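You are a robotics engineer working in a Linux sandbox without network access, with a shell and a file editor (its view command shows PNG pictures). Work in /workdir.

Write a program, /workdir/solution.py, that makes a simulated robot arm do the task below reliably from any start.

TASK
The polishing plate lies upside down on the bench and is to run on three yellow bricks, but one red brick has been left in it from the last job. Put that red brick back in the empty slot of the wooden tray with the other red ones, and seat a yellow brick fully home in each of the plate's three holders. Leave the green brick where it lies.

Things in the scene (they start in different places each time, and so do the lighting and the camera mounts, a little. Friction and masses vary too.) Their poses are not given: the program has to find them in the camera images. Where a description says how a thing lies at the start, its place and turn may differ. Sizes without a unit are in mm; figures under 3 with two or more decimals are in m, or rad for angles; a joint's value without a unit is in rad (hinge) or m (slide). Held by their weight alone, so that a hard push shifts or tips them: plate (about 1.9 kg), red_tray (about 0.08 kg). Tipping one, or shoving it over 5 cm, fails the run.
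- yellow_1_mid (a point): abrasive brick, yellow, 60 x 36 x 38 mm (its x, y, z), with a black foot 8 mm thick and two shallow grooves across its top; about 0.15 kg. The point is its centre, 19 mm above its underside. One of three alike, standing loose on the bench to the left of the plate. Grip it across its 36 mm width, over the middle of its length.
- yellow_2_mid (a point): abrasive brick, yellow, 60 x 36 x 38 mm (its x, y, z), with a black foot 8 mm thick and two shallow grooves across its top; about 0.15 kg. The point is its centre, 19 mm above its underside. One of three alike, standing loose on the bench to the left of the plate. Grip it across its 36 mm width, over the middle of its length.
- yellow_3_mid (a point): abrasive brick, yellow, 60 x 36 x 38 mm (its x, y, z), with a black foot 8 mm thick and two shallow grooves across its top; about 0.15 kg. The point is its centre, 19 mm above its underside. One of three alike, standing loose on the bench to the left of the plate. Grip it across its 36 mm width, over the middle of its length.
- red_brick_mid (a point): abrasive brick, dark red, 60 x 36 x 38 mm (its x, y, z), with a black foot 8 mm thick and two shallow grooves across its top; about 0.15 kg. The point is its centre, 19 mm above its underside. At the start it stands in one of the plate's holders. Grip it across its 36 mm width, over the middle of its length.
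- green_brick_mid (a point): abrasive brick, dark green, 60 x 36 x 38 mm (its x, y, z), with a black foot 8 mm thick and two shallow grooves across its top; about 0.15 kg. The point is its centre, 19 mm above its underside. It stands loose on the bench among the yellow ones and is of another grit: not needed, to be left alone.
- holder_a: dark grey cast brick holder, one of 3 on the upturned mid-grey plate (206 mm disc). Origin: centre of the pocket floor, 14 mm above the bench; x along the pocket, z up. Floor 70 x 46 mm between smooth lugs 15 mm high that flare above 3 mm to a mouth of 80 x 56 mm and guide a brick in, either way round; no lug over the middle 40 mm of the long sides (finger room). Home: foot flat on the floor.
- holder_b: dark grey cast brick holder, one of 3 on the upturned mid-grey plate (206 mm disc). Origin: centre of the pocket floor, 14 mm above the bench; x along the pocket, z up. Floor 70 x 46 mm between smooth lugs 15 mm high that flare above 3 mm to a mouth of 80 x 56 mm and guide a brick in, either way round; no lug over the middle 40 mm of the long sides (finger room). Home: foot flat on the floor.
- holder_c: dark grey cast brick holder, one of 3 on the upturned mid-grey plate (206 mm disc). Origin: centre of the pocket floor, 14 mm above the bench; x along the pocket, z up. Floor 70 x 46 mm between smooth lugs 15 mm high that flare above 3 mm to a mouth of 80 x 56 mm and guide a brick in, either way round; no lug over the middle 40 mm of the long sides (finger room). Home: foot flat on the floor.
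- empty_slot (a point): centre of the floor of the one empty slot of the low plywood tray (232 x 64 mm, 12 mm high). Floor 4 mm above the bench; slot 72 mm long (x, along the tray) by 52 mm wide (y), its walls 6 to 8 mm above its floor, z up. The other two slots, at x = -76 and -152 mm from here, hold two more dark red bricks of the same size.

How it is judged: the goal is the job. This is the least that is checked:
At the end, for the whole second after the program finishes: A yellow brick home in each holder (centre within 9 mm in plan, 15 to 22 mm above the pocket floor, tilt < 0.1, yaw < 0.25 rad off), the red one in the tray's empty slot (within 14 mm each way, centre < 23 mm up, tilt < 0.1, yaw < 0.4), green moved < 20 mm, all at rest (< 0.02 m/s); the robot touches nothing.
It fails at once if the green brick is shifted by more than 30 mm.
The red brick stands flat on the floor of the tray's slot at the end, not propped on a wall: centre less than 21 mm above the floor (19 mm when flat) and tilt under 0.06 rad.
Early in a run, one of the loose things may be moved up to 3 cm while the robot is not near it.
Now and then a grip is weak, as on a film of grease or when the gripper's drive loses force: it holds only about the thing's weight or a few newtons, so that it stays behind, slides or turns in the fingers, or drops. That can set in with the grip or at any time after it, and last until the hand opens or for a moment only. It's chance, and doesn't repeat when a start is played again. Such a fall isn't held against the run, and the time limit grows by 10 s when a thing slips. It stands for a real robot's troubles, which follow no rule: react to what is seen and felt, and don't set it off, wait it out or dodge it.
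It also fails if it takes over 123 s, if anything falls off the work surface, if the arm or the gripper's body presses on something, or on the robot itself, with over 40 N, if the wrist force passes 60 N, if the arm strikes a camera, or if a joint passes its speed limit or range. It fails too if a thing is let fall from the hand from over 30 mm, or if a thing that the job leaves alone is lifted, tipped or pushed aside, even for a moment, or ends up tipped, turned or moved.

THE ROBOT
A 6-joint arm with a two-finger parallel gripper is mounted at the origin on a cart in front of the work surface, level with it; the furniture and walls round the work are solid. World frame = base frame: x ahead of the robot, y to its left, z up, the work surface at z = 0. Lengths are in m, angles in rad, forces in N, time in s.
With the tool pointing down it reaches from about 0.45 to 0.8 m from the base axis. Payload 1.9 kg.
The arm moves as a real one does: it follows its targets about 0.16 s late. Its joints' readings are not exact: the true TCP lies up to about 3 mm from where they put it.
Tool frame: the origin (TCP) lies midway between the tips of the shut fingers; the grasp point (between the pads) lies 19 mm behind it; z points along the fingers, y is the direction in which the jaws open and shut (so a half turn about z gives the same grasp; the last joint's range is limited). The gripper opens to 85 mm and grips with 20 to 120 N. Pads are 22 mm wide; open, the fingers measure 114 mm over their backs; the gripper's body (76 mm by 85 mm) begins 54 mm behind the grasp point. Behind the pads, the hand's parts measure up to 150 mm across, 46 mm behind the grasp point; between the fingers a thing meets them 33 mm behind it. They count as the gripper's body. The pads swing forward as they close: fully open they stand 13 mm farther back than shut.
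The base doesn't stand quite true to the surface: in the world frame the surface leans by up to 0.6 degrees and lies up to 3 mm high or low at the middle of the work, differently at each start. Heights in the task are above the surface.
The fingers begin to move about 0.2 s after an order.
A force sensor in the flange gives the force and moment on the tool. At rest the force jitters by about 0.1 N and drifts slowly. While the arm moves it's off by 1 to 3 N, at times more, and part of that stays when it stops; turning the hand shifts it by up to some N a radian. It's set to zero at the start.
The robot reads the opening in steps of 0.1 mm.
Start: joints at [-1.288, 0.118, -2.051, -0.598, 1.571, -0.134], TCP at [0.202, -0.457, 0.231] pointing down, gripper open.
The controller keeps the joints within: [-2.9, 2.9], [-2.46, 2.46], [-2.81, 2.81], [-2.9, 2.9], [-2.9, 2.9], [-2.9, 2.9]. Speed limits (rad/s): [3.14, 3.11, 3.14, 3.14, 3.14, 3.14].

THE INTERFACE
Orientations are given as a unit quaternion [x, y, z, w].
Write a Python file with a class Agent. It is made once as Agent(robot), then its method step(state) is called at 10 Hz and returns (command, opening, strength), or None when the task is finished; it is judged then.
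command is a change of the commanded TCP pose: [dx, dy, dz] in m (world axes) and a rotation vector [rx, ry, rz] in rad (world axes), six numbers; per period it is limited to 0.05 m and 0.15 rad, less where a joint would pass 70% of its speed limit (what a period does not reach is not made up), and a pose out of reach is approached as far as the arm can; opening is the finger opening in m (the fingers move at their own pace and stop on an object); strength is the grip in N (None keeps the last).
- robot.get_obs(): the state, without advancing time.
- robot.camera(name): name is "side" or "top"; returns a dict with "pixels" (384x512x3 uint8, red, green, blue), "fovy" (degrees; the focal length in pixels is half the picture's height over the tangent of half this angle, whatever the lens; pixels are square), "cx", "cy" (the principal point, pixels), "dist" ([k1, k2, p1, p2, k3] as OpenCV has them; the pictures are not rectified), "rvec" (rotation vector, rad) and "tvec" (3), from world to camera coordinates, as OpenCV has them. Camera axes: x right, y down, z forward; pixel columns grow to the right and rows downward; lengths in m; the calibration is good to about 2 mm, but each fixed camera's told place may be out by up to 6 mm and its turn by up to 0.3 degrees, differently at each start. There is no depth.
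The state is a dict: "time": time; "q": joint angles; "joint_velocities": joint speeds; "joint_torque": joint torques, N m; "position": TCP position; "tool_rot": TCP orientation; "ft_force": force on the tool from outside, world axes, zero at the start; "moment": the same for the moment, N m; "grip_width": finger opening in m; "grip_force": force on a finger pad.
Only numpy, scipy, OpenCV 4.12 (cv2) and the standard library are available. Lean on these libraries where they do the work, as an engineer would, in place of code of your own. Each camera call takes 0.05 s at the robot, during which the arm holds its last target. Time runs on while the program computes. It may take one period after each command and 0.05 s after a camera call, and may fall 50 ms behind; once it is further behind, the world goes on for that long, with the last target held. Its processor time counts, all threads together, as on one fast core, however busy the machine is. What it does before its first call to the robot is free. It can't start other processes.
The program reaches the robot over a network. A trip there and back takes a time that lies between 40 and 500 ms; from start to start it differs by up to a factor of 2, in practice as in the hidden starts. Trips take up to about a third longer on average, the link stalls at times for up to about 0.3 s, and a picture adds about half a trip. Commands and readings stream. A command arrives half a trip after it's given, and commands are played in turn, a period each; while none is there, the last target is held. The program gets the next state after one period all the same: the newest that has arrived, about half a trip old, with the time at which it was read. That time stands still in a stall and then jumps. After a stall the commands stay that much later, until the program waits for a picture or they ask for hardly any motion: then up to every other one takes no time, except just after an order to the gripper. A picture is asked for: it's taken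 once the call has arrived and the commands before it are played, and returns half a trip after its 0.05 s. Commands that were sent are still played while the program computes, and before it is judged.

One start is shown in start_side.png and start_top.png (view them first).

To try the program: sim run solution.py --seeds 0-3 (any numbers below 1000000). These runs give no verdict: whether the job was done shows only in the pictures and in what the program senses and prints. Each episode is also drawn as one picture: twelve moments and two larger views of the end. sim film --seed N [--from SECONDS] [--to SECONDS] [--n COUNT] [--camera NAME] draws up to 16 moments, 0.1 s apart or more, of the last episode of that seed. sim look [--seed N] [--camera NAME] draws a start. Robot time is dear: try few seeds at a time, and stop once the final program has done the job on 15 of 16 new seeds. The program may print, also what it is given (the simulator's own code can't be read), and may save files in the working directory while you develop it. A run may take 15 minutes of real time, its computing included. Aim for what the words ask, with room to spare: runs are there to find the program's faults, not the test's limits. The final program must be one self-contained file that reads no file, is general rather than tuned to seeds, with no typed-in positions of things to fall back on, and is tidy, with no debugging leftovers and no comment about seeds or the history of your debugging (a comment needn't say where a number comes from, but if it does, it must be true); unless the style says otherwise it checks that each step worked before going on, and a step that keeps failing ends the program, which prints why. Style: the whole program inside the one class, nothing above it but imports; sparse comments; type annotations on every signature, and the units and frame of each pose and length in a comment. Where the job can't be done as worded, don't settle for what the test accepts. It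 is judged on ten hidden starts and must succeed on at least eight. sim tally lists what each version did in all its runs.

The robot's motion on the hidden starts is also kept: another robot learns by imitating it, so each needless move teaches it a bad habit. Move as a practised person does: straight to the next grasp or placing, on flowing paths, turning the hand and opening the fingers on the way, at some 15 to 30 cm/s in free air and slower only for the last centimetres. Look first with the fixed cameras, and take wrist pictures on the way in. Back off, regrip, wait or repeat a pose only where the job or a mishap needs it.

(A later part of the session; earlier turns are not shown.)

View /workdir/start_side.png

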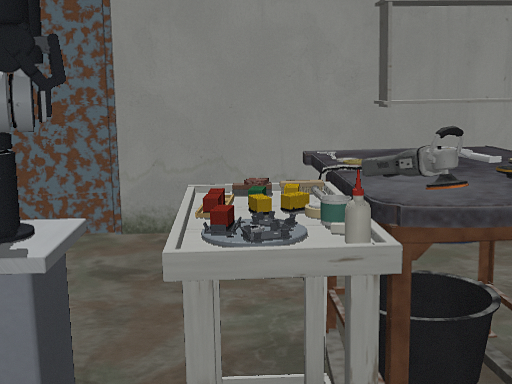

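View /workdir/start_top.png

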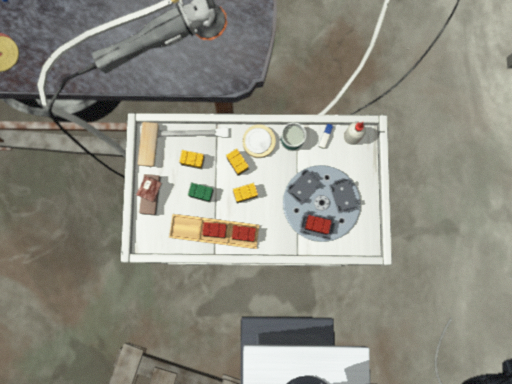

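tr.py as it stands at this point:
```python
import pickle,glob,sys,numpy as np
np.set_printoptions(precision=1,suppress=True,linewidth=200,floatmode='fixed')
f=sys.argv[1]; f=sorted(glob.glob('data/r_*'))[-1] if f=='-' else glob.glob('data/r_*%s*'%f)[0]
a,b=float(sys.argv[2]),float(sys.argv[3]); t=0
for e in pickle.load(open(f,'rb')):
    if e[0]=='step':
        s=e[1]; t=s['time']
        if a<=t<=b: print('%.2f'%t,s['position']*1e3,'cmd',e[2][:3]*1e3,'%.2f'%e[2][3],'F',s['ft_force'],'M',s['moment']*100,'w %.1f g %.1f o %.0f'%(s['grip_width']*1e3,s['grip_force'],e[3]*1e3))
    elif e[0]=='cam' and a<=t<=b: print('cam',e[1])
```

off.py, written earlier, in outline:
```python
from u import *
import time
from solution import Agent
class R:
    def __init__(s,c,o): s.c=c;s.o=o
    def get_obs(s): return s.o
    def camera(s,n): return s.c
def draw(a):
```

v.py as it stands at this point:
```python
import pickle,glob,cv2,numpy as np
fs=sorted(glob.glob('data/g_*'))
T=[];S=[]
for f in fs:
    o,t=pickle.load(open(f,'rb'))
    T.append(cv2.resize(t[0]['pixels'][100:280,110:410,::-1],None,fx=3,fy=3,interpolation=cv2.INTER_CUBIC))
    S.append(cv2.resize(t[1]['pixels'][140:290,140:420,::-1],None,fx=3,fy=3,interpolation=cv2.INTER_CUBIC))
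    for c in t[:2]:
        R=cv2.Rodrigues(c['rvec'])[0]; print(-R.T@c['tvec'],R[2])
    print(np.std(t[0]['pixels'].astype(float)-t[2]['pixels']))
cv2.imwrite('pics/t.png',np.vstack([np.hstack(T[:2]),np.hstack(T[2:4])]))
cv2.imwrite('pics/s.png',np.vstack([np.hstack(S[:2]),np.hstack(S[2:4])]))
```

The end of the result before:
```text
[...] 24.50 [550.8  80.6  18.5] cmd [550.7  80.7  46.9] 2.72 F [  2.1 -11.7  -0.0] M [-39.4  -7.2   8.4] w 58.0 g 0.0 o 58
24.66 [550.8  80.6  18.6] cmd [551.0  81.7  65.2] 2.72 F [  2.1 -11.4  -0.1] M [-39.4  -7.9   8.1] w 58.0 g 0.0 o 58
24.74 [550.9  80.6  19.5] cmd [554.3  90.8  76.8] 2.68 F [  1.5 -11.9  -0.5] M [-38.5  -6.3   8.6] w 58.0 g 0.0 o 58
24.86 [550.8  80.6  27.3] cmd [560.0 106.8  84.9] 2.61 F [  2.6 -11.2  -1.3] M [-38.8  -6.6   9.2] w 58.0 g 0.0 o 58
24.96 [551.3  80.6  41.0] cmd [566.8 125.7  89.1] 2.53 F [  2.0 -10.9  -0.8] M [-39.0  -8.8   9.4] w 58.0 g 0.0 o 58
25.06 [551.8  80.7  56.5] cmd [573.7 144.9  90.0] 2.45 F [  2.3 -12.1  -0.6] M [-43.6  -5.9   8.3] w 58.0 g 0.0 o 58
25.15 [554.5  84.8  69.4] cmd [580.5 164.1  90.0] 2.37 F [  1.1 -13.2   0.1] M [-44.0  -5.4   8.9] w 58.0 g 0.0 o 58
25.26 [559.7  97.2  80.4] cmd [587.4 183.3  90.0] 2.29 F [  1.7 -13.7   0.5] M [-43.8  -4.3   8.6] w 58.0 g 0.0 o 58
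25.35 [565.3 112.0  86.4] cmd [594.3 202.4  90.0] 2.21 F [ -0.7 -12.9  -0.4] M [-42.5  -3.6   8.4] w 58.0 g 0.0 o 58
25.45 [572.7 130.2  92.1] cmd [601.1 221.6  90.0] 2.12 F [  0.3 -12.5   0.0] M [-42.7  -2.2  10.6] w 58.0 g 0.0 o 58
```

```bash
cd /workdir; python3 tr.py - 26.8 32.5
```

```text
26.86 [639.1 321.9  32.0] cmd [638.1 325.0  12.0] 1.69 F [ -5.3 -11.5   0.1] M [-40.6  14.8  11.0] w 58.0 g 0.0 o 0
cam top
26.92 [638.9 322.7  26.8] cmd [638.1 325.0  12.0] 1.69 F [ -4.2 -11.2  -0.2] M [-40.5  14.1  11.5] w 58.0 g 0.0 o 0
27.43 [638.6 324.9  13.4] cmd [638.1 325.0  15.4] 1.69 F [ -3.8 -11.3  -1.7] M [-41.0  14.2  12.1] w 35.5 g 26.9 o 0
27.51 [638.6 324.9  13.3] cmd [638.1 325.0  25.6] 1.69 F [ -4.4 -11.5   3.5] M [-44.5  29.1  11.8] w 35.5 g 27.4 o 0
27.63 [638.6 324.9  13.3] cmd [638.1 325.0  42.6] 1.69 F [ -4.6 -11.6   3.2] M [-45.1  29.1  12.5] w 35.5 g 27.4 o 0
27.73 [638.5 324.9  13.7] cmd [638.1 324.9  62.0] 1.69 F [ -4.0 -11.6  -2.4] M [-39.6  12.7  11.8] w 35.5 g 26.8 o 0
27.82 [638.0 324.7  18.7] cmd [633.6 317.1  74.8] 1.69 F [ -4.2 -11.5  -3.6] M [-39.5  15.4  12.0] w 35.5 g 26.8 o 0
27.93 [638.9 325.0  33.4] cmd [624.0 300.1  84.2] 1.69 F [ -4.0 -12.5  -3.2] M [-39.2  13.4  11.2] w 35.5 g 26.8 o 0
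28.03 [639.2 325.1  53.6] cmd [610.8 276.9  89.3] 1.69 F [ -3.2 -11.1  -1.2] M [-38.0  10.4  11.5] w 35.5 g 26.8 o 0
28.13 [635.6 322.7  69.4] cmd [597.1 253.0  90.0] 1.68 F [-3.3 -9.6 -2.0] M [-27.5  10.5  11.5] w 35.5 g 26.8 o 0
28.23 [628.3 312.9  79.0] cmd [583.5 229.0  90.0] 1.68 F [ -4.2 -10.1  -1.6] M [-31.1  10.9  11.5] w 35.5 g 26.8 o 0
28.32 [618.0 295.3  85.8] cmd [569.8 205.0  90.0] 1.68 F [ -3.9 -10.2  -1.3] M [-33.6  11.5  10.8] w 35.5 g 26.8 o 0
28.42 [607.2 275.4  89.5] cmd [556.2 181.0  90.0] 1.68 F [ -5.3 -11.4  -0.6] M [-35.6  13.7  11.7] w 35.5 g 26.8 o 0
28.42 [607.2 275.4  89.5] cmd [542.5 157.0  90.0] 1.68 F [ -5.3 -11.4  -0.6] M [-35.6  13.7  11.7] w 35.5 g 26.8 o 0
28.42 [607.2 275.4  89.5] cmd [528.9 133.0  90.0] 1.68 F [ -5.3 -11.4  -0.6] M [-35.6  13.7  11.7] w 35.5 g 26.8 o 0
28.72 [573.0 215.2  91.1] cmd [515.2 109.0  90.0] 1.68 F [ -4.3 -11.9  -2.2] M [-48.3  18.8  12.1] w 35.5 g 26.8 o 0
28.83 [569.5 206.9  91.6] cmd [501.6  85.0  90.0] 1.68 F [ -3.4 -10.9  -2.2] M [-25.6   5.2  12.3] w 35.5 g 26.8 o 0
28.93 [560.9 191.3  91.0] cmd [487.9  61.1  88.8] 1.68 F [ -2.9 -10.2  -1.9] M [-32.9  10.4  12.4] w 35.5 g 26.8 o 0
29.02 [549.8 171.8  90.7] cmd [475.6  39.4  83.1] 1.68 F [-3.2 -9.5 -1.0] M [-35.7  13.3  11.0] w 35.5 g 26.8 o 0
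29.13 [535.9 146.4  90.8] cmd [467.1  24.6  74.2] 1.67 F [ -2.5 -11.2  -1.9] M [-37.1  12.5  11.1] w 35.5 g 26.8 o 0
29.23 [523.9 124.5  90.9] cmd [463.2  17.6  62.5] 1.67 F [ -4.3 -12.9  -2.1] M [-37.9  13.0  12.5] w 35.5 g 26.8 o 0
29.32 [510.5 100.4  90.9] cmd [463.0  17.4  51.8] 1.67 F [ -3.3 -12.0  -0.8] M [-38.5  13.6  11.9] w 35.5 g 26.8 o 0
29.43 [496.3  74.7  89.8] cmd [463.0  17.4  43.9] 1.67 F [ -4.1 -11.7  -0.2] M [-40.0  14.0  10.7] w 35.5 g 26.8 o 0
29.52 [485.2  54.6  86.4] cmd [463.0  17.4  37.9] 1.67 F [-5.0 -9.8 -2.8] M [-42.2  14.9  11.4] w 35.5 g 26.8 o 0
29.63 [475.4  36.0  80.7] cmd [463.0  17.4  34.0] 1.67 F [ -5.0 -11.7  -2.6] M [-45.1  17.3  10.7] w 35.5 g 26.8 o 0
29.73 [469.6  25.7  71.3] cmd [463.0  17.4  33.0] 1.67 F [ -5.0 -11.7  -1.8] M [-44.7  19.0  12.0] w 35.5 g 26.8 o 0
29.82 [467.0  21.8  62.4] cmd [463.0  17.4  32.0] 1.67 F [ -4.5 -10.8  -1.8] M [-42.2  17.0  11.8] w 35.5 g 26.8 o 0
29.93 [465.6  19.9  51.5] cmd [463.0  17.4  31.0] 1.67 F [ -4.1 -11.2  -1.9] M [-40.3  15.5  11.5] w 35.5 g 26.8 o 0
30.02 [465.2  19.4  45.0] cmd [463.0  17.4  30.0] 1.67 F [ -4.4 -11.6  -1.7] M [-39.7  14.3  11.4] w 35.5 g 26.8 o 0
30.12 [464.6  18.8  39.4] cmd [463.0  17.4  29.0] 1.67 F [ -4.5 -11.3  -1.3] M [-38.8  14.3  10.7] w 35.5 g 26.8 o 0
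30.15 [464.3  18.7  38.3] cmd [463.0  17.4  28.0] 1.67 F [ -4.6 -11.6  -1.6] M [-38.7  13.9  11.0] w 35.5 g 26.8 o 0
30.33 [463.7  17.6  34.0] cmd [463.0  17.4  27.0] 1.67 F [ -4.2 -11.6  -1.5] M [-40.1  13.8  11.8] w 35.5 g 26.8 o 0
30.42 [463.6  17.4  32.9] cmd [463.0  17.4  26.0] 1.67 F [ -3.8 -11.6  -1.7] M [-39.7  13.8  11.9] w 35.5 g 26.8 o 0
30.52 [463.4  17.2  31.6] cmd [463.0  17.4  25.0] 1.67 F [ -4.1 -11.8  -1.5] M [-38.8  15.0  11.3] w 35.5 g 26.8 o 0
30.62 [463.3  17.1  30.3] cmd [463.0  17.4  24.0] 1.67 F [ -4.4 -11.9  -1.8] M [-40.0  13.9  11.3] w 35.5 g 26.8 o 0
30.73 [463.2  17.0  29.2] cmd [463.0  17.4  23.0] 1.67 F [ -4.4 -11.4  -1.5] M [-38.4  14.7  11.5] w 35.5 g 26.8 o 0
30.82 [463.1  17.1  28.1] cmd [463.0  17.4  22.0] 1.67 F [ -4.1 -11.5  -1.3] M [-39.0  14.8  12.1] w 35.5 g 26.8 o 0
30.93 [463.0  17.1  26.9] cmd [463.0  17.4  21.0] 1.67 F [ -4.3 -11.7  -1.3] M [-38.8  15.3  12.2] w 35.5 g 26.8 o 0
31.02 [462.9  17.1  26.0] cmd [463.0  17.4  20.0] 1.67 F [ -4.2 -11.6  -1.6] M [-38.7  15.0  12.0] w 35.5 g 26.8 o 0
31.13 [463.6  17.0  25.9] cmd [463.0  17.4  20.0] 1.67 F [ -8.7 -11.4  15.3] M [-33.7 124.6  10.4] w 35.5 g 28.9 o 0
31.23 [464.2  16.9  25.9] cmd [463.0  17.4  20.0] 1.67 F [-10.9 -10.9  24.9] M [-28.8 192.1  11.6] w 35.5 g 30.2 o 0
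31.33 [464.9  16.9  25.8] cmd [463.0  17.4  20.0] 1.67 F [-14.2 -10.6  36.6] M [-23.0 269.5  11.2] w 35.5 g 31.6 o 0
31.43 [465.4  16.8  25.8] cmd [463.0  17.4  20.0] 1.67 F [-16.7 -10.4  43.7] M [-13.7 320.0  11.7] w 35.6 g 32.6 o 0
31.52 [466.0  16.8  25.7] cmd [463.0  17.4  20.0] 1.67 F [-18.6  -9.9  52.8] M [-12.3 367.3  11.2] w 35.6 g 34.1 o 58
cam top
31.63 [466.2  16.7  25.6] cmd [463.0  17.4  20.0] 1.67 F [-19.1  -9.9  55.0] M [-14.3 375.2  11.4] w 35.6 g 34.5 o 58
31.82 [466.3  16.7  25.6] cmd [463.0  17.4  20.0] 1.67 F [-19.6  -9.9  55.9] M [-15.1 391.1  10.9] w 35.6 g 34.7 o 58
32.03 [463.2  17.0  21.0] cmd [463.0  17.4  23.2] 1.67 F [ -4.0 -11.3   0.4] M [-38.0  13.5  11.0] w 58.0 g 0.0 o 58
32.12 [462.9  17.1  20.6] cmd [463.0  17.4  32.7] 1.67 F [ -4.2 -11.4   0.4] M [-39.4  14.5  11.5] w 58.0 g 0.0 o 58
32.24 [462.6  17.1  20.4] cmd [463.0  17.4  48.5] 1.67 F [ -4.1 -11.5   0.2] M [-38.5  14.5  11.5] w 58.0 g 0.0 o 58
32.33 [462.3  17.1  20.0] cmd [462.8  16.2  65.5] 1.67 F [ -4.1 -11.7   0.3] M [-39.8  14.3  12.0] w 58.0 g 0.0 o 58
32.44 [461.1  17.3  20.0] cmd [460.6   5.3  77.0] 1.67 F [ -4.4 -11.5  -0.4] M [-39.8  12.9  12.3] w 58.0 g 0.0 o 58
```

```bash
cd /workdir; cat > caps.py <<'E'
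from off import *
import sys
def looks(f):
    L=pickle.load(open(f,'rb'))
    return [(e[2],L[i+1][1]) for i,e in enumerate(L[:-1]) if e[0]=='cam' and e[1]=='top' and L[i+1][0]=='obs']
if __name__=='__main__':
  I=[]
  for f in sorted(glob.glob('data/r_*'))[-int(sys.argv[1]):]:
    K=looks(f)
    for c,o in K[1:]:
        a=Agent(R(c,o)); a.top=a.picture('top'); ok=a.calibrate()
        u=a.project(a.top,o['position']+[0,0,.29])[0].round().astype(int)
        im=cv2.resize(cv2.copyMakeBorder(c['pixels'],30,30,30,30,0)[u[1]:u[1]+60,u[0]:u[0]+60,::-1],None,fx=4,fy=4,interpolation=cv2.INTER_CUBIC)
        if ok:
            cv2.circle(im,tuple((((a.caps[0][1]-u+30.5)*4-.5)*16).astype(int)),int(16*4*.027*520/(1.08-o['position'][2])),(0,255,0),1,cv2.LINE_AA,4)
            cv2.putText(im,str((a.unproject(a.top,a.caps[-1][1],a.caps[-1][0][2])-a.caps[-1][0])[0,:2]*1e3),(3,230),0,.55,(0,0,255),2)
        I.append(im)
  I+=[im*0]*(-len(I)%8)
  cv2.imwrite('pics/t.png',np.vstack([np.hstack(I[i:i+8]) for i in range(0,len(I),8)]))
E
python3 caps.py 1
```

View /workdir/pics/t.png

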